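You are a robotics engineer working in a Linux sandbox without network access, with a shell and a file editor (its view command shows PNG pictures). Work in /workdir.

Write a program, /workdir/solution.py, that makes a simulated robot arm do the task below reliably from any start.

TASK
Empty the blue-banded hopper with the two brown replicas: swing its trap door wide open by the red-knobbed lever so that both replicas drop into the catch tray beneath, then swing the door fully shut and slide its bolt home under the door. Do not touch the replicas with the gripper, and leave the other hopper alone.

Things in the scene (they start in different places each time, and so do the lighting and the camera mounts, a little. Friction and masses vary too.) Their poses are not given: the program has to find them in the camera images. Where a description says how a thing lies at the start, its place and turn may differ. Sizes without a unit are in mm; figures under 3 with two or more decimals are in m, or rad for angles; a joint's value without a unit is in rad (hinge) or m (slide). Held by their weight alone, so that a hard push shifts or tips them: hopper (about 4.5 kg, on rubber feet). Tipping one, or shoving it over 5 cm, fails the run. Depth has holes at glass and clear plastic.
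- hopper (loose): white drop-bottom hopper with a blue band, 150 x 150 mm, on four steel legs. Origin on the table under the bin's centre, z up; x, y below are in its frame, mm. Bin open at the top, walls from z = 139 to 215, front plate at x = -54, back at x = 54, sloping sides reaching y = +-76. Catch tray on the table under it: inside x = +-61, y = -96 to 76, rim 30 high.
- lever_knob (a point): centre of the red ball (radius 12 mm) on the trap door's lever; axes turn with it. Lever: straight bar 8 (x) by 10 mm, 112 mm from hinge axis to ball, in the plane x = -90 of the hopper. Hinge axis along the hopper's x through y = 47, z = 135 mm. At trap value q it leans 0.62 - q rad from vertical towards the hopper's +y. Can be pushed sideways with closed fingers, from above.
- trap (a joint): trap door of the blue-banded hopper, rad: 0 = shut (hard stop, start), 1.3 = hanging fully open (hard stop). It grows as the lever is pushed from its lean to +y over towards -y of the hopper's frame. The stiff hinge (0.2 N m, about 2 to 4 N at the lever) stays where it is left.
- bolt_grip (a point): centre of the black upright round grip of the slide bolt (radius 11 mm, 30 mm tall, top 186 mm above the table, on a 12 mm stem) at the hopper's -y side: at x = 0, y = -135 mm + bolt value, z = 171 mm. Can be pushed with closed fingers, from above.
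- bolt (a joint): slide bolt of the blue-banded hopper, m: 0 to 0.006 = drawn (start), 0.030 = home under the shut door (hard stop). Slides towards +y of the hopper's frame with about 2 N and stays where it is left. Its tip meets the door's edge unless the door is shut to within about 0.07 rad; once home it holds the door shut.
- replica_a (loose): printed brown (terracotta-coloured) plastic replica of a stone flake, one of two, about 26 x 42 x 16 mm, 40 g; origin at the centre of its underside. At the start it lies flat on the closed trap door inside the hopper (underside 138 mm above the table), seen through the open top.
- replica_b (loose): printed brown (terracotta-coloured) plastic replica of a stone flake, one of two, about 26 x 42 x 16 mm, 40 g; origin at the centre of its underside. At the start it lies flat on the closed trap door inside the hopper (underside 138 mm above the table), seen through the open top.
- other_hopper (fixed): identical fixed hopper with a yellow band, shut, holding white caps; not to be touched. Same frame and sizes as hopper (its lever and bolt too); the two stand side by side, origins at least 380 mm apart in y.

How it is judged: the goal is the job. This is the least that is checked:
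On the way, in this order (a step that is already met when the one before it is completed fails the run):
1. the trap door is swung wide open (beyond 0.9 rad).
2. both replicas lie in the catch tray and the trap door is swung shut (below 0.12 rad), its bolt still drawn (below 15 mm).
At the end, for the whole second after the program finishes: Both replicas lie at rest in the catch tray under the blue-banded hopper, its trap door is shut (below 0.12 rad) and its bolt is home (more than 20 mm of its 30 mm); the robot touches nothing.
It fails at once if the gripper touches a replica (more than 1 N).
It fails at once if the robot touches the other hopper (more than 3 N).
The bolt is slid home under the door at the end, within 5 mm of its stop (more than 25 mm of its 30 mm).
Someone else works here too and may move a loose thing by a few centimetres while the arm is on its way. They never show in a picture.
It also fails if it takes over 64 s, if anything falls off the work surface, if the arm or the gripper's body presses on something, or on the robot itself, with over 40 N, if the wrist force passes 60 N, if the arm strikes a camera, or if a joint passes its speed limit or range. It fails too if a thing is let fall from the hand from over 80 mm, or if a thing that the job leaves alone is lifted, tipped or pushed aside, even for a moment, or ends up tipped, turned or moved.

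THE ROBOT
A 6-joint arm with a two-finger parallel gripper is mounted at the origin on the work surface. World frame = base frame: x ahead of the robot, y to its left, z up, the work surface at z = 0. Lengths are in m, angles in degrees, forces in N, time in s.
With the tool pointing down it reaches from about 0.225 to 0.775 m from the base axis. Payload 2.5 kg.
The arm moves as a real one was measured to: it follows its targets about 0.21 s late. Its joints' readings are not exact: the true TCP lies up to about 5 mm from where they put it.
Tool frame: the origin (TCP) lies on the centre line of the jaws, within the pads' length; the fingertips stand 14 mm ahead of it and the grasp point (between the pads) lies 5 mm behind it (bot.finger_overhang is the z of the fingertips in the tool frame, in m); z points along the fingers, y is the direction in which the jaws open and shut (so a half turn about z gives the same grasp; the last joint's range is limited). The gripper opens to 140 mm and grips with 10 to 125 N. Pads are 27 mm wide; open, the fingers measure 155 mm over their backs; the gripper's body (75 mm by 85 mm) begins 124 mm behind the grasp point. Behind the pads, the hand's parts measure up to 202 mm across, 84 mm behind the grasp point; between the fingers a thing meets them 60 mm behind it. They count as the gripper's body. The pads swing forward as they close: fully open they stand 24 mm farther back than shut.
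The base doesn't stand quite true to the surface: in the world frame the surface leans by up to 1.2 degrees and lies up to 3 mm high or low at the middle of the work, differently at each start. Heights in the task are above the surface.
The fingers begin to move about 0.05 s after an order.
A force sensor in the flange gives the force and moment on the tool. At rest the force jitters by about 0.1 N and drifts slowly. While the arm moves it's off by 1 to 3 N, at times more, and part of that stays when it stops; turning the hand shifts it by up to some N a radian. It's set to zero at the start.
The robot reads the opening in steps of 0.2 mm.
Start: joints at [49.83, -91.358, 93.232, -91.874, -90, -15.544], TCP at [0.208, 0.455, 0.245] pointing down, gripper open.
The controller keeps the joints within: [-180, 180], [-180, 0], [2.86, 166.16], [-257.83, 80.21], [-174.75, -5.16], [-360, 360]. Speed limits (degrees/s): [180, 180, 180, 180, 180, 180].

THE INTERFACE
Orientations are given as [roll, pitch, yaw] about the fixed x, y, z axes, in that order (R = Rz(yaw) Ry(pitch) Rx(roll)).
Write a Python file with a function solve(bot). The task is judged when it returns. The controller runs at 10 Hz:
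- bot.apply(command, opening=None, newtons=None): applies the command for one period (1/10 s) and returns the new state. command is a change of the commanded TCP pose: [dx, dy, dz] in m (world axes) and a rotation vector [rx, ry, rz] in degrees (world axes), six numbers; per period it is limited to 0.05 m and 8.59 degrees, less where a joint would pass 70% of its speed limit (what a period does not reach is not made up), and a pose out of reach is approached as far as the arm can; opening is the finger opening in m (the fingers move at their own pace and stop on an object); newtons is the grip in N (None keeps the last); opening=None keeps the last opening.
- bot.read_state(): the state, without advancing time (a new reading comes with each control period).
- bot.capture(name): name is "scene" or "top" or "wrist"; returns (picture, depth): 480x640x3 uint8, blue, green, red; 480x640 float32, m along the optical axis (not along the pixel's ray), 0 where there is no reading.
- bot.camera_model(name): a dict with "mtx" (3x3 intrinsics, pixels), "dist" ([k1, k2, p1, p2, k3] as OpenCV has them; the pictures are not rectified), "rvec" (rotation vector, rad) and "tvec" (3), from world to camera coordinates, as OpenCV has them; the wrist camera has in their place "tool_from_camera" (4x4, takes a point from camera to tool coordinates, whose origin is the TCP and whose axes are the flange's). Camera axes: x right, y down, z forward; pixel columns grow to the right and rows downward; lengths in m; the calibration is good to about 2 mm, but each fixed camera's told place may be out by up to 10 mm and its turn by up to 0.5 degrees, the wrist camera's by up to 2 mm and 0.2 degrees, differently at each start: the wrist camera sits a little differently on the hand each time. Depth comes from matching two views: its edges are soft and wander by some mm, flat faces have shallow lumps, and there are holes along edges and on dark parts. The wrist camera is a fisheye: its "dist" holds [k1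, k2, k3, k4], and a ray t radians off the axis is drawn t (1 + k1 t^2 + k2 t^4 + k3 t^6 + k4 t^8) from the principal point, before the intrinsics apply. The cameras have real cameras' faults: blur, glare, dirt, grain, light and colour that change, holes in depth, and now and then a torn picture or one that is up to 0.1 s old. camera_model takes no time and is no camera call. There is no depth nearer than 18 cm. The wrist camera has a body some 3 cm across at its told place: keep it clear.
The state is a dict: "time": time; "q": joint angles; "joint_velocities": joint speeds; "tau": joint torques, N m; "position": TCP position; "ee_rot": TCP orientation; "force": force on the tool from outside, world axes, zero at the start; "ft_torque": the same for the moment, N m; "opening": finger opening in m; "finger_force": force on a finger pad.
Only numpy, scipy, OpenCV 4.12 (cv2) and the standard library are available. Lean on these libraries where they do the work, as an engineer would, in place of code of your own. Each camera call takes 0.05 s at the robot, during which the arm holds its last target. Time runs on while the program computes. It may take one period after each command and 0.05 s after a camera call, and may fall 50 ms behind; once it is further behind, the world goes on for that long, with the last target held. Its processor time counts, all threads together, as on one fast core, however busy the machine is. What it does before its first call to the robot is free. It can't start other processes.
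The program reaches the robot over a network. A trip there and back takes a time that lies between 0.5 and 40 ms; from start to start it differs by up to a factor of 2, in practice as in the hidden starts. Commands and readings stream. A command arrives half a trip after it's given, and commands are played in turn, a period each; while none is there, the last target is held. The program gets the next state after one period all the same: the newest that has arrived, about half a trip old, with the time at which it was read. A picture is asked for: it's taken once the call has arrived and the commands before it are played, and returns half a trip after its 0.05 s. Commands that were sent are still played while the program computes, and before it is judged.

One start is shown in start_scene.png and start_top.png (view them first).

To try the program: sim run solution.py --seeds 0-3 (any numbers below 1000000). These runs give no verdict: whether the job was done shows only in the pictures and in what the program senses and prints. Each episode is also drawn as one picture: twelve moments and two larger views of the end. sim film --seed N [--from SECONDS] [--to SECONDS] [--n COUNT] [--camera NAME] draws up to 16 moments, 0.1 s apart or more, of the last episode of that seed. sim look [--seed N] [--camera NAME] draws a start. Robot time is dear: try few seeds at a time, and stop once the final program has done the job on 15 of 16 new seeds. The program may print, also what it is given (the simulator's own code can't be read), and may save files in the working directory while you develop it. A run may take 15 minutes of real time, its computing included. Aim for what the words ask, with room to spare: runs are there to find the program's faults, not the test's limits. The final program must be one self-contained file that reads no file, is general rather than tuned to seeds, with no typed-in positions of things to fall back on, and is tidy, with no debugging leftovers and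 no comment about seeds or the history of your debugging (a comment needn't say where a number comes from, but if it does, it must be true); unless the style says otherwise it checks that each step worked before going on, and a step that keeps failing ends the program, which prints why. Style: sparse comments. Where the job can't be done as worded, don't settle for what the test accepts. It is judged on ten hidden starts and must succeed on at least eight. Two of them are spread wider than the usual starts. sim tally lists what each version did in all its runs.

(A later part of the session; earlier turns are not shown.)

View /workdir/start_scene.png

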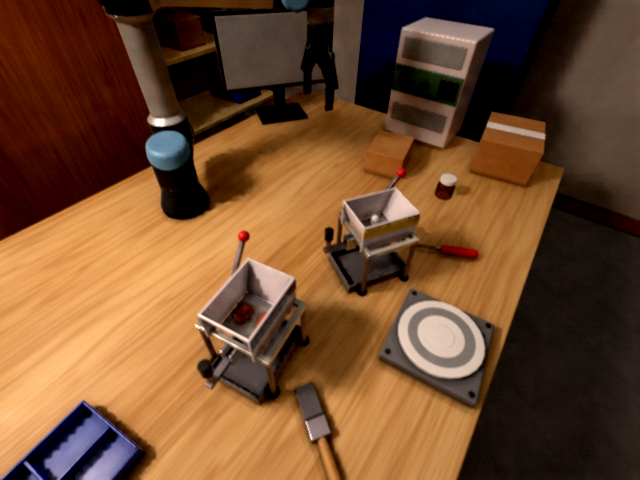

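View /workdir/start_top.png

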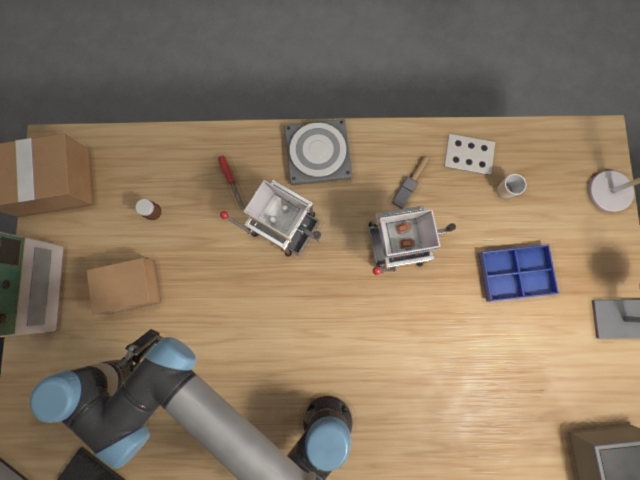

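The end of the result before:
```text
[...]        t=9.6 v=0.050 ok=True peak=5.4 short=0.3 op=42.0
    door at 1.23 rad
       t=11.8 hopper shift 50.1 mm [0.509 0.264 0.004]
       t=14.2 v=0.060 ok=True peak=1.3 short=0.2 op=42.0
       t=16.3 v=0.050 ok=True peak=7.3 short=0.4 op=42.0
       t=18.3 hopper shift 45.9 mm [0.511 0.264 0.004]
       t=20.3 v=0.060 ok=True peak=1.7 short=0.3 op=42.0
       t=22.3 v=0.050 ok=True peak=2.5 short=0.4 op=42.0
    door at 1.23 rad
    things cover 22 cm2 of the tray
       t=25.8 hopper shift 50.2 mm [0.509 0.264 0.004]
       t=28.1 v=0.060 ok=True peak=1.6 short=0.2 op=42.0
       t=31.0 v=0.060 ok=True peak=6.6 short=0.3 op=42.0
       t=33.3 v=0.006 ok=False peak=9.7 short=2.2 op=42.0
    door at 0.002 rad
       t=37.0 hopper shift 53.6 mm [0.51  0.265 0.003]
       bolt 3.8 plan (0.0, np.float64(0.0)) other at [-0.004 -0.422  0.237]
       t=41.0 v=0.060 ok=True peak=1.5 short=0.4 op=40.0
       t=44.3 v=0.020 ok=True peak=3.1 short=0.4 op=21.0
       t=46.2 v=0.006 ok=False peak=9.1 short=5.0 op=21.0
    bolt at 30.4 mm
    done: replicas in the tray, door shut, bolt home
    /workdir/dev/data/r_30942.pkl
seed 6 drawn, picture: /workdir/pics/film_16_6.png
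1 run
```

```bash
cd /workdir; cat solution.py; awk 'length>100' solution.py
```

```text
"""Empty the hopper that holds the brown replicas, shut its trap door and bolt it.

The top camera finds the hoppers roughly; the wrist camera measures pose, lever and bolt
before and after each step. The lever's knob is carried between half-open fingers. The bolt's
grip is pinched from the sides, which needs less room than pushing it from behind.
"""
from dataclasses import dataclass

import cv2
import numpy as np
from scipy import fft
from scipy.optimize import least_squares
from scipy.spatial.transform import Rotation

# Hopper geometry in its own frame (m, rad).
FLOOR_Z, RIM_Z = 0.138, 0.215
INNER_X, FLOOR_Y, SIDE_SLOPE, WALL = 0.050, 0.045, 0.34, 0.004
HINGE = np.array([-0.090, 0.047, 0.135])
LEVER_LENGTH, LEVER_LEAN, KNOB_RADIUS = 0.112, 0.62, 0.012
GRIP_Y, GRIP_TOP, GRIP_RADIUS, BOLT_TRAVEL = -0.135, 0.186, 0.011, 0.030

# Areas covered as seen from above (m^2).
NO_REPLICA, TWO_REPLICAS = 0.0003, 0.0012

TRAP_OPEN, TRAP_WIDE, TRAP_SHUT = 1.22, 1.10, 0.04
BOLT_HOME = 0.027

# Heights are those of the fingertips above the table.
TRAVEL_Z, HOVER_Z, PINCH_Z = 0.320, 0.275, 0.172
KNOB_DEPTH = 0.011
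CAGE_OPENING, PINCH_OPENING, PINCH_FORCE = 0.042, 0.040, 10
MIN_CLEARANCE = 0.003
ARM_ERROR = 0.010

PERIOD = 0.1
TRIES = 3
LAST_TRY_TIME = 52.0
CELL = 0.005


class Failure(Exception):
    pass


@dataclass
class Frame:
    rot: Rotation
    origin: np.ndarray

    def world(self, points):
        return np.asarray(points) @ self.rot.as_matrix().T + self.origin

    def local(self, points):
        return (np.asarray(points) - self.origin) @ self.rot.as_matrix()

    def child(self, x, y, yaw):
        return Frame(self.rot * Rotation.from_euler("z", yaw), self.world([x, y, 0.0]))

    def planar(self, frame):
        """x, y and yaw of another frame in this one."""
        x, y, _ = self.local(frame.origin)
        return np.array([x, y, (self.rot.inv() * frame.rot).as_euler("xyz")[2]])

    def tool(self, yaw=0.0):
        """Orientation of a tool that points down; at yaw 0 the jaws open along y."""
        return self.rot * Rotation.from_euler("xyz", [np.pi, 0.0, yaw])


def knob_at(trap):
    lean = LEVER_LEAN - trap
    return HINGE + LEVER_LENGTH * np.array([0.0, np.sin(lean), np.cos(lean)])


def door_frame(trap):
    return Frame(Rotation.from_euler("x", trap), HINGE * [0, 1, 1])


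def covered(points, cell=0.003):
    """Area that points near the origin cover in x and y, without specks and thin lines."""
    grid = np.zeros((80, 80), np.uint8)
    grid[tuple((points[:, :2] / cell + 40).astype(int).T)] = 1
    return cv2.morphologyEx(grid, cv2.MORPH_OPEN, np.ones((3, 3))).sum() * cell**2


def side_y(z):
    return FLOOR_Y + SIDE_SLOPE * (z - FLOOR_Z)


def hopper_height(x, y):
    """Height of a shut hopper seen from above."""
    knob = knob_at(0.0)
    in_bin = (abs(x) < 0.056) & (abs(y) < 0.076)
    on_lever = (abs(x - HINGE[0]) < 0.006) & (y > HINGE[1]) & (y < knob[1])
    parts = [
        (np.hypot(x - knob[0], y - knob[1]) < KNOB_RADIUS, knob[2] + KNOB_RADIUS),
        (np.hypot(x, y - GRIP_Y) < GRIP_RADIUS, GRIP_TOP),
        (on_lever, HINGE[2] + (y - HINGE[1]) / np.tan(LEVER_LEAN)),
        (in_bin & (abs(x) > INNER_X - 0.002), RIM_Z),
        (in_bin, np.clip(FLOOR_Z + (abs(y) - FLOOR_Y) / SIDE_SLOPE, FLOOR_Z, RIM_Z)),
        ((abs(x) < 0.076) & (abs(y) < 0.076), 0.150),
        ((abs(x) < 0.008) & (y < 0) & (y > GRIP_Y), 0.125),
    ]
    return np.select(*zip(*parts), default=0.0)


class Matcher:
    """Slides a hopper's template, at every yaw, over a map of high, middle and low cells."""

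    HALF = 32
    LEAST_SCORE = 0.45

    def __init__(self, *extent):
        self.inner = np.ceil(np.array(extent) / CELL).astype(int) + 1
        self.shape = [fft.next_fast_len(n + 2 * self.HALF, True) for n in self.inner]
        self.yaws = np.radians(np.arange(-180, 180, 4))
        x, y = CELL * np.mgrid[-self.HALF:self.HALF + 1, -self.HALF:self.HALF + 1]
        kernels = [self.template(c * x + s * y, c * y - s * x)
                   for c, s in zip(np.cos(self.yaws), np.sin(self.yaws))]
        self.spectra = fft.rfft2(np.float32(kernels), self.shape).conj()

    @staticmethod
    def template(x, y):
        outside = np.maximum(abs(x) - INNER_X - WALL, abs(y) - side_y(RIM_Z) - WALL)
        knob = knob_at(0.0)
        parts = [
            ((outside < 0.002) & ((outside > -0.007) | (abs(y) > 0.061)), [1, -0.5, -1]),
            ((abs(x) < 0.04) & (abs(y) < 0.045), [-1, 0.5, 0]),
            ((outside > 0.008) & (outside < 0.022), [-1, 0, 0]),
            (np.hypot(x - knob[0], y - knob[1]) < KNOB_RADIUS, [0.15, 0, -0.15]),
            (np.hypot(x, y - GRIP_Y - 0.005) < GRIP_RADIUS, [0.15, 0.1, -0.15]),
        ]
        return sum(np.multiply.outer(scores, part / part.sum()) for part, scores in parts)

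    def find(self, points, corner, yaw=0.0, turn=np.pi, count=1):
        """x, y and yaw of the best matches in the area that begins at corner."""
        cells = np.rint((points[:, :2] - corner) / CELL).astype(int) + self.HALF
        inside = np.all((cells >= 0) & (cells < self.shape), axis=1)
        height = np.full(np.prod(self.shape), -1.0)
        np.maximum.at(height, np.ravel_multi_index(cells[inside].T, self.shape), points[inside, 2])
        level = np.digitize(height, [-0.5, 0.11, 0.178]).reshape(self.shape)
        tried = np.flatnonzero(np.cos(self.yaws - yaw) >= np.cos(turn))
        product = fft.rfft2(np.float32([level == 3, level == 2, level == 1])) * self.spectra[tried]
        score = fft.irfft2(product.sum(axis=1), self.shape)[:, :self.inner[0], :self.inner[1]]
        found = []
        for _ in range(count):
            k, i, j = np.unravel_index(score.argmax(), score.shape)
            if score[k, i, j] < self.LEAST_SCORE:
                break
            found.append((corner[0] + i * CELL, corner[1] + j * CELL, self.yaws[tried[k]]))
            score[:, max(i - self.HALF, 0):i + self.HALF, max(j - self.HALF, 0):j + self.HALF] = 0
        return found


WORK_CORNER = np.array([0.25, -0.55])
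WORK_SEARCH = Matcher(0.60, 1.10)
NEAR = 0.10
NEAR_SEARCH = Matcher(2 * NEAR, 2 * NEAR)


class View:
    """One picture as world points with their colours, and the table plane under them."""

    def __init__(self, eye, points, colours):
        near = (points[:, 0]**2 + points[:, 1]**2 < 1.0) & (points[:, 2] < 0.27)
        self.eye, self.points = eye, points[near]
        colours = colours[near].astype(np.float32) + 8
        self.redness = colours[:, 2] / colours[:, 1]
        self.table = self.fit_table()

    def fit_table(self):
        sample = self.points[::23]
        design = np.c_[sample[:, :2], np.ones(len(sample))]
        plane = np.zeros(3)
        for band in (0.04, 0.015, 0.008, 0.004):
            flat = abs(design @ plane - sample[:, 2]) < band
            plane = np.linalg.lstsq(design[flat], sample[flat, 2], rcond=None)[0]
        return Frame(Rotation.from_rotvec([plane[1], -plane[0], 0.0]), np.array([0, 0, plane[2]]))

    def hoppers(self):
        found = WORK_SEARCH.find(self.table.local(self.points), WORK_CORNER, count=2)
        return [self.table.child(*pose) for pose in found]

    def locate(self, guess):
        """The hopper near guess, fitted to the walls of its bin; None if not seen."""
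        points = self.points[np.all(abs(self.points[:, :2] - guess.origin[:2]) < NEAR + 0.16, axis=1)]
        start = self.table.planar(guess)
        found = NEAR_SEARCH.find(self.table.local(points), start[:2] - NEAR, start[2], 0.5)
        if not found:
            return None
        rough = self.table.child(*found[0])
        p, eye = rough.local(points), rough.local(self.eye)
        p = p[(abs(p[:, 0]) < 0.062) & (abs(p[:, 1]) < 0.082) & (abs(p[:, 2] - 0.185) < 0.025)]
        if len(p) < 300:
            return None
        p = p[::len(p) // 1500 + 1]
        # A wall shows its outer face if the camera stands outside it.
        plate = INNER_X + WALL * (np.sign(p[:, 0]) * eye[0] > INNER_X)
        side = side_y(p[:, 2]) + WALL * (np.sign(p[:, 1]) * eye[1] > side_y(eye[2]))

        def off_wall(pose):
            c, s = np.cos(pose[2]), np.sin(pose[2])
            dx, dy = p[:, 0] - pose[0], p[:, 1] - pose[1]
            off_x, off_y = abs(c * dx + s * dy) - plate, abs(c * dy - s * dx) - side
            return np.where(abs(off_x) < abs(off_y), off_x, off_y)

        pose = np.zeros(3)
        for scale in (0.003, 0.001):
            pose = least_squares(off_wall, pose, loss="cauchy", f_scale=scale,
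                                 x_scale=[1, 1, 15], max_nfev=15).x
        return rough.child(*pose) if np.mean(abs(off_wall(pose)) < 0.003) > 0.6 else None

    def trap(self, hopper):
        """The trap door's angle, from the lever's knob; None if not seen."""
        p = hopper.local(self.points)
        radial = np.hypot(*(p - HINGE)[:, 1:].T)
        p = p[(abs(p[:, 0] - HINGE[0]) < 0.015) & (abs(radial - LEVER_LENGTH - 0.006) < 0.010)
              & (p[:, 2] > 0.2)]

        def off_ball(centre, points):
            return np.linalg.norm(points - centre, axis=1) - KNOB_RADIUS

        centre = max(map(knob_at, np.arange(0, 1.31, 0.02)),
                     key=lambda c: np.sum(abs(off_ball(c, p)) < 0.003))
        p = p[abs(off_ball(centre, p)) < 0.004]
        if len(p) < 30:
            return None
        centre = least_squares(off_ball, centre, args=(p,), loss="cauchy", f_scale=0.001).x
        return LEVER_LEAN - np.arctan2(*(centre - HINGE)[1:])

    def bolt(self, hopper):
        """The bolt's value, from the top of its grip; None if not seen."""
        p = hopper.local(self.points)
        p = p[(abs(p[:, 0]) < 0.015) & (abs(p[:, 1] + 0.122) < 0.032)
              & (abs(p[:, 2] - GRIP_TOP) < 0.005)]
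        if len(p) < 40:
            return None
        p = p[abs(p[:, 1] - np.median(p[:, 1])) < GRIP_RADIUS + 0.004]
        low, high = np.percentile(p[:, 1], [3, 97])
        return (low + high) / 2 - GRIP_Y if high - low > 1.2 * GRIP_RADIUS else None

    def brownness(self, hopper):
        """How much redder than the bin's floor the things on it are."""
        x, y, z = hopper.local(self.points).T
        values = self.redness[(abs(x) < 0.045) & (abs(y) < 0.045) & (z > 0.12)]
        return np.percentile(values, 92) / np.median(values) if len(values) else 1.0

    def load(self, hopper, trap):
        """Area covered by things that lie on the trap door."""
        p = hopper.local(self.points)
        clear = (abs(p[:, 0]) < INNER_X - 0.004) & (abs(p[:, 1]) < side_y(p[:, 2]) - 0.004)
        door = door_frame(trap).local(p[clear | (p[:, 2] < FLOOR_Z - 0.01)])
        x, y, z = door.T
        return covered(door[(abs(x) < INNER_X) & (y < -0.005) & (y > -0.085)
                            & (z > 0.009) & (z < 0.025)])

    def catch(self, hopper, trap):
        """Area covered by things that lie in the catch tray."""
        p = hopper.local(self.points)
        x, y, z = p.T
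        _, along, above = door_frame(trap).local(p).T
        on_door = (abs(above) < 0.008) & (along > -0.105)
        return covered(p[(abs(x) < 0.058) & (y > -0.093) & (y < 0.073)
                         & (z > 0.009) & (z < 0.045) & ~on_door])


class Robot:
    def __init__(self, bot):
        self.bot = bot
        self.models = {name: bot.camera_model(name) for name in ("top", "wrist")}
        self.rays = {}
        self.state = bot.read_state()
        self.opening = self.state["opening"]
        self.take_pose()

    def take_pose(self):
        """Take the pose of the resting arm as the commanded one."""
        self.position = self.state["position"].copy()
        self.rot = Rotation.from_euler("xyz", self.state["ee_rot"], degrees=True)

    def look(self, name):
        model = self.models[name]
        if name not in self.rays:
            pixels = np.mgrid[:480, :640][::-1].reshape(2, -1).T[:, None].astype(np.float32)
            lens = cv2.fisheye if name == "wrist" else cv2
            flat = lens.undistortPoints(np.ascontiguousarray(pixels), model["mtx"], model["dist"])
            self.rays[name] = np.c_[flat[:, 0], np.ones(len(flat))]
        picture, depth = self.bot.capture(name)
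        valid = depth.ravel() > 0
        points = self.rays[name][valid] * depth.reshape(-1, 1)[valid]
        if name == "wrist":
            state = self.bot.read_state()
            mount = model["tool_from_camera"]
            tool = Frame(Rotation.from_euler("xyz", state["ee_rot"], degrees=True), state["position"])
            camera = Frame(tool.rot * Rotation.from_matrix(mount[:3, :3]), tool.world(mount[:3, 3]))
        else:
            rot = Rotation.from_rotvec(model["rvec"]).inv()
            camera = Frame(rot, -rot.apply(model["tvec"]))
        return View(camera.origin, camera.world(points), picture.reshape(-1, 3)[valid])

    def tcp(self, hopper, tips):
        """Where the TCP is when the fingertips are at a point of the hopper's frame."""
        swing_back = 0.024 * (self.opening / 0.140) ** 2
        return hopper.world(np.add(tips, [0, 0, self.bot.finger_overhang - swing_back]))

    def step(self, position, rot):
        turn = (rot * self.rot.inv()).as_rotvec(degrees=True)
        self.state = self.bot.apply(np.r_[position - self.position, turn],
                                    opening=self.opening, newtons=PINCH_FORCE)
        self.position, self.rot = position, rot

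    def wait(self, seconds):
        for _ in range(round(seconds / PERIOD)):
            self.step(self.position, self.rot)

    def give_way(self, rest, seconds):
        """Drift with the force on the tool until it is back near rest."""
        for _ in range(round(seconds / PERIOD)):
            push = self.state["force"] - rest
            if np.linalg.norm(push) < 2.0:
                return
            self.step(self.position + 2e-5 * np.clip(push, -15, 15), self.rot)

    def follow(self, path, speed, rot=None, limit=15.0, settle=True):
        """Pass through the points of path. Stops and returns False if the force grows by limit."""
        path = np.vstack([self.position, path])
        along = np.r_[0, np.cumsum(np.linalg.norm(np.diff(path, axis=0), axis=1))]
        first = self.rot
        turn = ((first if rot is None else rot) * first.inv()).as_rotvec()
        steps = int(max(along[-1] / speed, np.linalg.norm(turn) / 0.9, 0.2) / PERIOD) + 1
        share = np.linspace(0, 1, steps + 1)[1:]
        if speed > 0.02:
            share = share**2 * (3 - 2 * share)
        rest = self.state["force"]
        for k, u in enumerate(np.r_[share, np.ones(8 if settle else 0)]):
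            target = np.array([np.interp(u * along[-1], along, axis) for axis in path.T])
            self.step(target, Rotation.from_rotvec(u * turn) * first)
            if np.linalg.norm(self.state["force"] - rest) > limit:
                self.step(self.state["position"].copy(), self.rot)
                self.wait(0.3)
                return False
            if k > steps and np.linalg.norm(self.state["position"] - target) < 0.0004:
                break
        return True

    def travel(self, target, rot=None, speed=0.25, settle=True):
        """A straight move through free space."""
        rot = self.rot if rot is None else rot
        for _ in range(TRIES):
            if not self.follow([target], speed, rot, limit=25.0, settle=settle):
                raise Failure("the hand met something on its way")
            if not settle or np.linalg.norm(self.state["position"] - target) < 0.002:
                return
            self.wait(0.3)
            self.take_pose()
        raise Failure("the arm cannot reach its target")


def finger_clearance(points, tips, yaw):
    """Least distance from points to two fingers lowered straight down to tips, jaws along x."""
    x, y, z = Frame(Rotation.from_euler("z", yaw), np.asarray(tips)).local(points).T
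    knuckle = z > 0.045
    gap_x = abs(x) - PINCH_OPENING / 2 - np.where(knuckle, 0.025, 0.008)
    gap_y = abs(y) - np.where(knuckle, 0.016, 0.0135)
    return np.linalg.norm(np.maximum([gap_x, gap_y, -z], 0), axis=0).min()


class Job:
    def __init__(self, bot):
        self.robot = Robot(bot)
        self.hopper = self.other = self.view = None
        self.trap = 0.0

    def run(self):
        self.find_hopper()
        self.attempt(self.empty, "the door will not open wide, or a replica stays on it")
        landed = self.check_tray()
        self.attempt(self.shut, "the trap door will not shut")
        self.attempt(self.slide_bolt, "the bolt will not go home")
        if not landed:
            raise Failure("the hopper is empty, shut and bolted, "
                          "but two replicas could not be seen in the tray")

    def attempt(self, step, complaint):
        for _ in range(TRIES):
            if self.robot.state["time"] > LAST_TRY_TIME:
                raise Failure(f"out of time: {complaint}")
            if step():
                return
        raise Failure(complaint)

    def observe(self):
        """Update the hopper's pose from the wrist camera; False if it is not seen."""
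        for _ in range(TRIES):
            self.view = self.robot.look("wrist")
            hopper = self.view.locate(self.hopper)
            if hopper is not None:
                shift = hopper.origin - self.hopper.origin
                if np.linalg.norm(shift) < ARM_ERROR:
                    # So small a shift is the arm's own error, which holds for both hoppers.
                    self.other = Frame(self.other.rot, self.other.origin + shift)
                self.hopper = hopper
                return True
        return False

    def measure(self, read, x, y, yaw=0.0):
        """read(view, hopper) of something at x, y; after a miss, look again from further back."""
        for back in (0.0, 0.015, 0.030):
            if back:
                self.go(x - back * np.cos(yaw), y - back * np.sin(yaw), yaw=yaw)
            value = read(self.view, self.hopper) if self.observe() else None
            if value is not None:
                return value
        raise Failure(f"the wrist camera gives no {read.__name__} reading of the hopper")

    def go(self, x, y, z=HOVER_Z, yaw=0.0):
        self.robot.travel(self.robot.tcp(self.hopper, [x, y, z]), self.hopper.tool(yaw))

    def rise(self):
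        """Lift the fingers straight up to the hover height."""
        x, y, _ = self.hopper.local(self.robot.position)
        self.robot.travel(self.robot.tcp(self.hopper, [x, y, HOVER_Z]), speed=0.12)

    def lower(self, tips, yaw=0.0):
        """Lower the fingers to tips. False, and back up, if blocked or if the hopper has moved."""
        robot = self.robot
        target = robot.tcp(self.hopper, tips)

        def hopper_stayed():
            return self.observe() and np.linalg.norm(robot.tcp(self.hopper, tips) - target) < 0.005

        self.go(*tips[:2], yaw=yaw)
        if not hopper_stayed():
            return False
        target = robot.tcp(self.hopper, tips)
        if robot.follow([target], 0.06, limit=8.0) and hopper_stayed():
            return True
        self.rise()
        return False

    def find_hopper(self):
        robot = self.robot
        for _ in range(TRIES):
            view = robot.look("top")
            hoppers = view.hoppers()
            if len(hoppers) == 2:
                break
        else:
            raise Failure("the top camera does not show two hoppers")
        hoppers.sort(key=view.brownness, reverse=True)
        robot.opening = CAGE_OPENING
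        robot.travel(np.r_[robot.position[:2], TRAVEL_Z], settle=False)
        for self.hopper, self.other in (hoppers, hoppers[::-1], hoppers):
            self.go(HINGE[0], 0.0, TRAVEL_Z)
            brown = self.measure(View.brownness, HINGE[0], 0.0) > 1.05
            if brown and self.view.load(self.hopper, 0.0) > TWO_REPLICAS:
                self.other = self.view.locate(self.other) or self.other
                return
        raise Failure("neither hopper holds the brown replicas")

    def read_trap(self):
        self.trap = self.measure(View.trap, *knob_at(self.trap)[:2])

    def swing(self, goal):
        """Carry the knob to the door angle goal, then read where the door stands."""
        robot = self.robot
        self.go(*knob_at(self.trap)[:2])
        self.read_trap()
        start = self.trap
        if not self.lower(knob_at(start) - [0, 0, KNOB_DEPTH]):
            return
        play = np.array([0, np.sign(start - goal) * (CAGE_OPENING / 2 - KNOB_RADIUS), 0])

        def arc(first, last):
            # The pad rises as the ball rolls on it, so that friction holds the ball down less.
            angles = np.linspace(first, last, 30)
            depths = KNOB_DEPTH - KNOB_RADIUS * np.minimum(abs(angles - start), 0.5)
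            return [robot.tcp(self.hopper, knob_at(q) + play - [0, 0, depth])
                    for q, depth in zip(angles, depths)]

        if goal > 0:
            robot.follow(arc(start, goal), 0.05, limit=12.0)
        elif robot.follow(arc(start, min(start, 0.05)), 0.06, limit=12.0):
            robot.follow(arc(min(start, 0.05), -0.05), 0.006, limit=4.5)
        robot.travel(robot.position - self.hopper.rot.apply(play), speed=0.05, settle=False)
        self.rise()
        self.trap = goal
        self.read_trap()

    def empty(self):
        if self.trap > TRAP_WIDE:
            self.swing(TRAP_OPEN / 2)
        self.swing(TRAP_OPEN)
        print(f"door at {self.trap:.2f} rad")
        return self.trap > TRAP_WIDE and self.view.load(self.hopper, self.trap) < NO_REPLICA

    def check_tray(self):
        """Look down through the open door, and from its far side if that shows too little."""
        area = self.view.catch(self.hopper, self.trap)
        if area < TWO_REPLICAS:
            self.go(HINGE[0], 0.06)
            self.observe()
            area = self.view.catch(self.hopper, self.trap)
        print(f"things cover {area * 1e4:.0f} cm2 of the tray")
        return area >= TWO_REPLICAS

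    def shut(self):
        self.swing(0.0)
        print(f"door at {self.trap:.3f} rad")
        return self.trap < TRAP_SHUT

    def plan_pinch(self, bolt):
        """Offset along the bolt and twist of a pinch that keeps clear of both hoppers."""
        x, y = np.mgrid[-0.11:0.11:0.003, -0.15:0.13:0.003].reshape(2, -1)
        shape = np.c_[x, y, hopper_height(x, y)]
        shape = shape[shape[:, 2] > PINCH_Z - 0.015]
        own = shape[shape[:, 1] > -0.1]
        other = self.hopper.local(self.other.world(shape))

        def clearance(offset, twist):
            start, end = ([0, GRIP_Y + b + offset, PINCH_Z] for b in (bolt, BOLT_TRAVEL))
            return min(finger_clearance(other, start, twist), finger_clearance(other, end, twist),
                       finger_clearance(own, end, twist))

        options = [(offset, twist) for twist in np.radians([0, 8, -8, 16, -16, 24, -24])
                   for offset in (0.0, 0.003, 0.006)]
        best = max(options, key=lambda option: min(clearance(*option), 0.012))
        if clearance(*best) < MIN_CLEARANCE:
            raise Failure("the other hopper leaves the fingers no room at the bolt")
        return best

    def slide_bolt(self):
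        robot = self.robot
        robot.opening = PINCH_OPENING
        self.go(0.0, GRIP_Y, yaw=np.pi / 2)
        bolt = self.measure(View.bolt, 0.0, GRIP_Y, np.pi / 2)
        offset, twist = self.plan_pinch(bolt)
        if not self.lower([0, GRIP_Y + bolt + offset, PINCH_Z], np.pi / 2 + twist):
            return False
        rest = robot.state["force"]
        robot.opening = 2 * GRIP_RADIUS - 0.005
        robot.wait(0.4)
        if robot.state["opening"] > robot.opening + 0.002:
            robot.give_way(rest, 1.2)
            axis = self.hopper.rot.apply([0, 1, 0])
            held = robot.position
            if robot.follow([held + axis * max(BOLT_TRAVEL - bolt - 0.005, 0)], 0.02, limit=12.0):
                robot.follow([held + axis * (BOLT_TRAVEL - bolt + 0.006)], 0.006, limit=4.5)
        robot.opening = PINCH_OPENING
        robot.wait(0.5)
        self.rise()
        bolt = self.measure(View.bolt, 0.0, GRIP_Y, np.pi / 2)
        print(f"bolt at {bolt * 1000:.1f} mm")
        return bolt > BOLT_HOME


def solve(bot):
    try:
        Job(bot).run()
        print("done: replicas in the tray, door shut, bolt home")
    except Failure as why:
        print(f"stopped: {why}")
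        points = self.points[np.all(abs(self.points[:, :2] - guess.origin[:2]) < NEAR + 0.16, axis=1)]
            tool = Frame(Rotation.from_euler("xyz", state["ee_rot"], degrees=True), state["position"])
```

```bash
cd /workdir; python3 - <<'E'
s=open('solution.py').read()
s=s.replace('''        points = self.points[np.all(abs(self.points[:, :2] - guess.origin[:2]) < NEAR + 0.16, axis=1)]
''','''        close = np.all(abs(self.points[:, :2] - guess.origin[:2]) < NEAR + 0.16, axis=1)
        points = self.points[close]
''')
s=s.replace('''            state = self.bot.read_state()
            mount = model["tool_from_camera"]
            tool = Frame(Rotation.from_euler("xyz", state["ee_rot"], degrees=True), state["position"])
''','''            tool, mount = tool_frame(self.bot.read_state()), model["tool_from_camera"]
''')
s=s.replace('''        self.position = self.state["position"].copy()
        self.rot = Rotation.from_euler("xyz", self.state["ee_rot"], degrees=True)
''','''        tool = tool_frame(self.state)
        self.position, self.rot = tool.origin, tool.rot
''')
s=s.replace('''def knob_at(trap):''','''def tool_frame(state):
    rot = Rotation.from_euler("xyz", state["ee_rot"], degrees=True)
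    return Frame(rot, state["position"].copy())


def knob_at(trap):''')
s=s.replace('''        if speed > 0.02:
''','''        if speed > 0.02:  # ease in and out, except when creeping
''')
s=s.replace('''        parts = [
            ((outside''','''        parts = [  # rim, floor, surround, knob, bolt grip
            ((outside''')
s=s.replace('''            robot.follow(arc(min(start, 0.05), -0.05), 0.006, limit=4.5)''','''            robot.follow(arc(min(start, 0.05), -0.05), 0.006, limit=4.5)  # creep to the hard stop''')
open('solution.py','w').write(s)
E
awk 'length>100' solution.py; sim run solution.py --seeds 5000-5003
```

```text
seed 5000: ran (32.92 s, 0.17 s of it while the program computed)
  peaks (forces smoothed over 0.04 s; joint_speed as a share of its limit): {'wrist_N': 11.37, 'joint_speed': 0.52}
  printed:
    door at 1.22 rad
    things cover 17 cm2 of the tray
    door at 0.001 rad
    bolt at 30.0 mm
    done: replicas in the tray, door shut, bolt home
seed 5001: ran (34.47 s, 0.2 s of it while the program computed)
  peaks (forces smoothed over 0.04 s; joint_speed as a share of its limit): {'wrist_N': 18.08, 'joint_speed': 0.48}
  printed:
    door at 1.24 rad
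    things cover 16 cm2 of the tray
    door at -0.001 rad
    bolt at 29.9 mm
    done: replicas in the tray, door shut, bolt home
seed 5002: ran (33.22 s, 0.14 s of it while the program computed)
  peaks (forces smoothed over 0.04 s; joint_speed as a share of its limit): {'wrist_N': 18.57, 'joint_speed': 0.55}
  printed:
    door at 1.23 rad
    things cover 16 cm2 of the tray
    door at 0.001 rad
    bolt at 30.6 mm
    done: replicas in the tray, door shut, bolt home
seed 5003: ran (32.07 s, 0.16 s of it while the program computed)
  peaks (forces smoothed over 0.04 s; joint_speed as a share of its limit): {'wrist_N': 10.79, 'joint_speed': 0.55}
  printed:
    door at 1.21 rad
    things cover 20 cm2 of the tray
    door at 0.002 rad
    bolt at 30.8 mm
    done: replicas in the tray, door shut, bolt home
seed 5000 drawn, picture: /workdir/pics/film_20_5000.png
seed 5001 drawn, picture: /workdir/pics/film_20_5001.png
seed 5002 drawn, picture: /workdir/pics/film_20_5002.png
seed 5003 drawn, picture: /workdir/pics/film_20_5003.png
4 run
```

View /workdir/pics/film_20_5002.png

```bash
cd /workdir; sim run solution.py --seeds 5004-5009 | grep -v drawn
```

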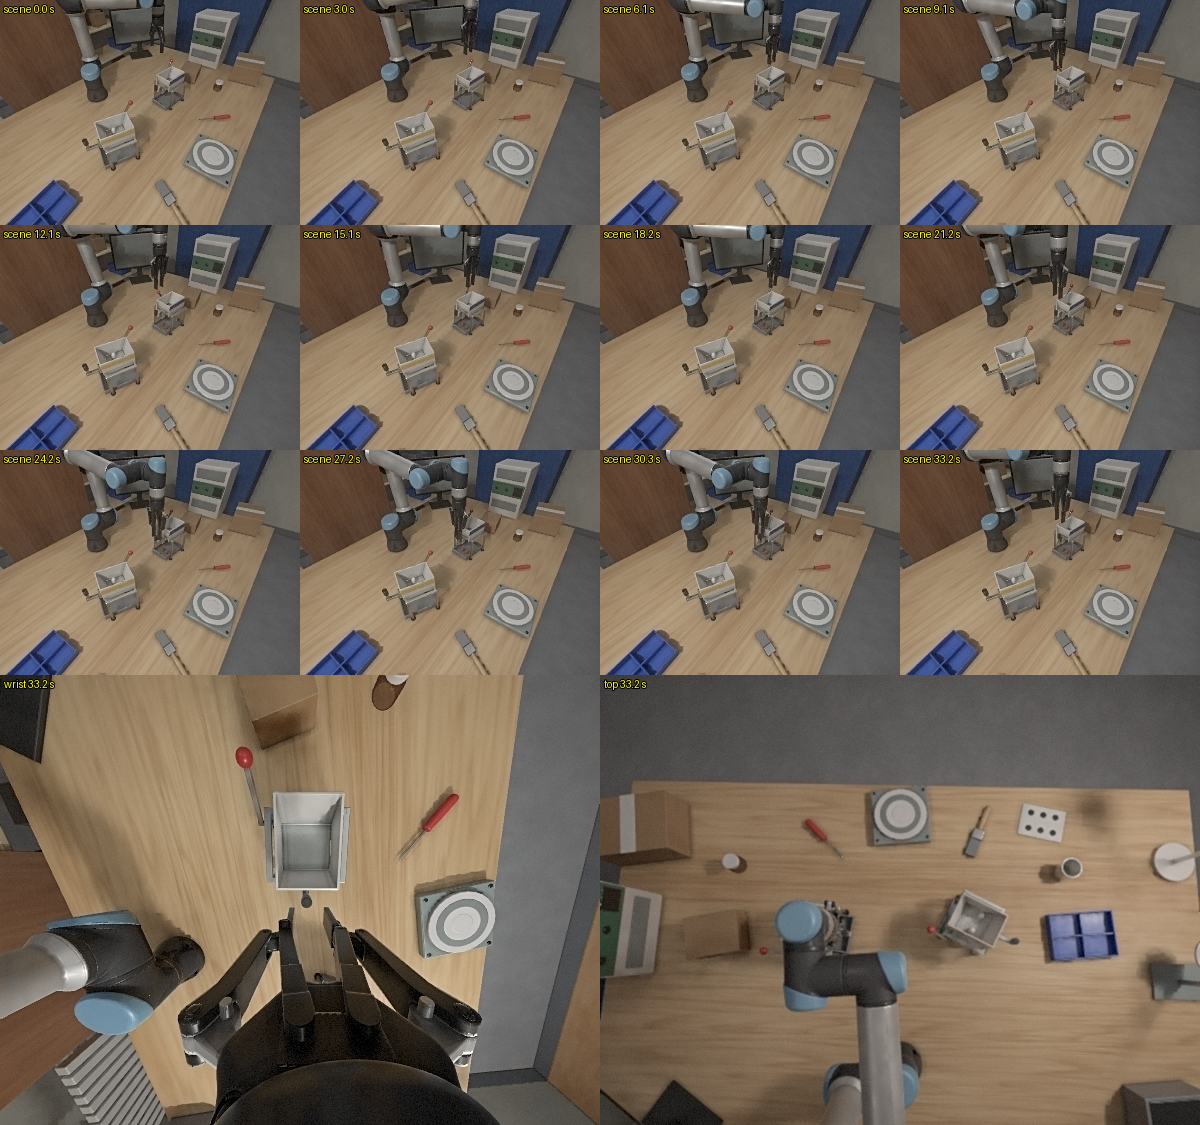

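```text
seed 5004: ran (34.51 s, 0.13 s of it while the program computed)
  peaks (forces smoothed over 0.04 s; joint_speed as a share of its limit): {'wrist_N': 14.26, 'joint_speed': 0.46}
  printed:
    door at 1.24 rad
    things cover 17 cm2 of the tray
    door at 0.004 rad
    bolt at 30.3 mm
    done: replicas in the tray, door shut, bolt home
seed 5005: ran (34.48 s, 0.18 s of it while the program computed)
  peaks (forces smoothed over 0.04 s; joint_speed as a share of its limit): {'wrist_N': 13.38, 'joint_speed': 0.49}
  printed:
    door at 1.22 rad
    things cover 23 cm2 of the tray
    door at -0.001 rad
    bolt at 31.0 mm
    done: replicas in the tray, door shut, bolt home
seed 5006: ran (32.4 s, 0.11 s of it while the program computed)
  peaks (forces smoothed over 0.04 s; joint_speed as a share of its limit): {'wrist_N': 9.99, 'joint_speed': 0.54}
  printed:
    door at 1.21 rad
    things cover 16 cm2 of the tray
    door at -0.001 rad
    bolt at 30.3 mm
    done: replicas in the tray, door shut, bolt home
seed 5007: ran (33.76 s, 0.17 s of it while the program computed)
  peaks (forces smoothed over 0.04 s; joint_speed as a share of its limit): {'wrist_N': 9.44, 'joint_speed': 0.47}
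  printed:
    door at 1.20 rad
    things cover 16 cm2 of the tray
    door at 0.002 rad
    bolt at 31.6 mm
    done: replicas in the tray, door shut, bolt home
seed 5008: ran (34.13 s, 0.14 s of it while the program computed)
  peaks (forces smoothed over 0.04 s; joint_speed as a share of its limit): {'wrist_N': 11.44, 'joint_speed': 0.52}
  printed:
    door at 1.21 rad
    things cover 16 cm2 of the tray
    door at 0.002 rad
    bolt at 30.5 mm
    done: replicas in the tray, door shut, bolt home
seed 5009: ran (34.2 s, 0.07 s of it while the program computed)
  peaks (forces smoothed over 0.04 s; joint_speed as a share of its limit): {'wrist_N': 15.73, 'joint_speed': 0.5}
  printed:
    door at 1.22 rad
    things cover 15 cm2 of the tray
    door at 0.001 rad
    bolt at 29.9 mm
    done: replicas in the tray, door shut, bolt home
6 run
```

```bash
cd /workdir; sim run solution.py --seeds 5010-5015 | grep -v drawn; sim tally; python3 - <<'E'
import cv2,glob,numpy as np
ims=[]
for s in range(5000,5016):
    a=cv2.imread(glob.glob('/workdir/pics/film_*_%d.png'%s)[0])
    t=np.hstack([cv2.resize(a[725:945,200:400],(240,264)),cv2.resize(a[500:632,970:1110],(280,264))]); cv2.putText(t,str(s),(3,16),0,.55,(255,0,0),2); ims.append(t)
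cv2.imwrite('/workdir/dev/ends.png',np.vstack([np.hstack(ims[i:i+4]) for i in range(0,16,4)]))
E
```

View /workdir/dev/ends.png

```text
seed 5010: ran (34.21 s, 0.17 s of it while the program computed)
  peaks (forces smoothed over 0.04 s; joint_speed as a share of its limit): {'wrist_N': 9.74, 'joint_speed': 0.49}
  printed:
    door at 1.22 rad
    things cover 16 cm2 of the tray
    door at 0.001 rad
    bolt at 31.0 mm
    done: replicas in the tray, door shut, bolt home
seed 5011: ran (33.63 s, 0.17 s of it while the program computed)
  peaks (forces smoothed over 0.04 s; joint_speed as a share of its limit): {'wrist_N': 15.98, 'joint_speed': 0.51}
  printed:
    door at 1.23 rad
    things cover 17 cm2 of the tray
    door at 0.002 rad
    bolt at 30.9 mm
    done: replicas in the tray, door shut, bolt home
seed 5012: ran (32.35 s, 0.17 s of it while the program computed)
  peaks (forces smoothed over 0.04 s; joint_speed as a share of its limit): {'wrist_N': 10.23, 'joint_speed': 0.53}
  printed:
    door at 1.21 rad
    things cover 20 cm2 of the tray
    door at 0.000 rad
    bolt at 31.0 mm
    done: replicas in the tray, door shut, bolt home
seed 5013: ran (32.63 s, 0.12 s of it while the program computed)
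  peaks (forces smoothed over 0.04 s; joint_speed as a share of its limit): {'wrist_N': 10.23, 'joint_speed': 0.55}
  printed:
    door at 1.22 rad
    things cover 14 cm2 of the tray
    door at -0.004 rad
    bolt at 31.1 mm
    done: replicas in the tray, door shut, bolt home
seed 5014: ran (33.79 s, 0.14 s of it while the program computed)
  peaks (forces smoothed over 0.04 s; joint_speed as a share of its limit): {'wrist_N': 21.26, 'joint_speed': 0.53}
  printed:
    door at 1.23 rad
    things cover 15 cm2 of the tray
    door at 0.004 rad
    bolt at 30.5 mm
    done: replicas in the tray, door shut, bolt home
seed 5015: ran (34.53 s, 0.13 s of it while the program computed)
  peaks (forces smoothed over 0.04 s; joint_speed as a share of its limit): {'wrist_N': 16.09, 'joint_speed': 0.49}
  printed:
    door at 1.23 rad
    things cover 16 cm2 of the tray
    door at 0.006 rad
    bolt at 30.1 mm
    done: replicas in the tray, door shut, bolt home
6 run
version 1, dev/probe0.py: 2 runs, on seeds 0-1; peak wrist force 0 N, highest fall 0 mm, largest shift of a thing to be left alone 0 mm
version 2, dev/probe1.py: 2 runs, on seeds 1-2; peak wrist force 2 N, highest fall 0 mm, largest shift of a thing to be left alone 0 mm
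version 3, dev/wrapped.py: 2 runs, on seeds 1-2; peak wrist force 11 N, highest fall 40 mm, largest shift of a thing to be left alone 0 mm
version 4, dev/wrapped.py: 3 runs, on seeds 136,138,195; peak wrist force 13 N, highest fall 35 mm, largest shift of a thing to be left alone 0 mm
version 5, dev/wrapped.py: 6 runs, on seeds 2-7; peak wrist force 18 N, highest fall 41 mm, largest shift of a thing to be left alone 0 mm
version 6, dev/wrapped.py: 1 runs, on seeds 6; peak wrist force 14 N, highest fall 33 mm, largest shift of a thing to be left alone 0 mm
version 7, solution.py as it stands: 16 runs, on seeds 5000-5015; peak wrist force 21 N, highest fall 44 mm, largest shift of a thing to be left alone 0 mm
```

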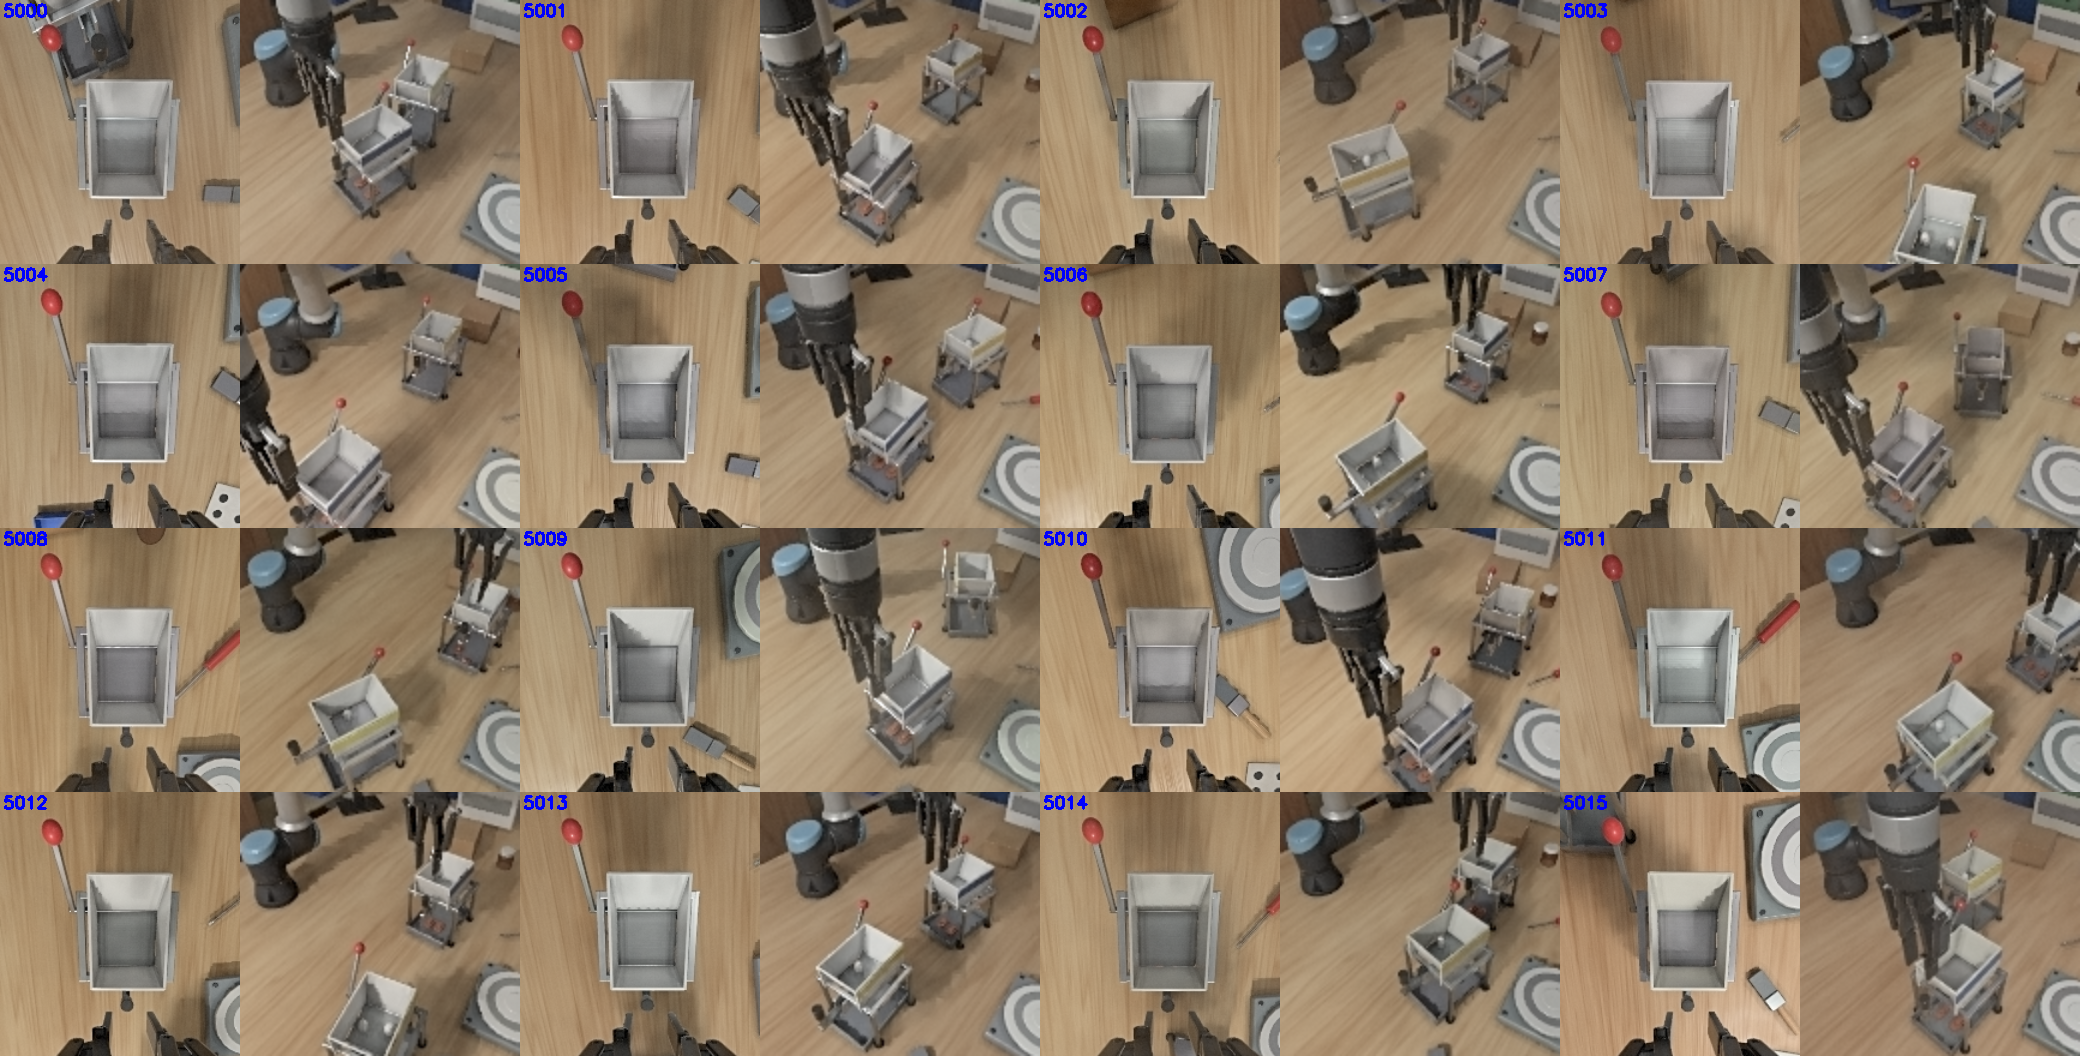

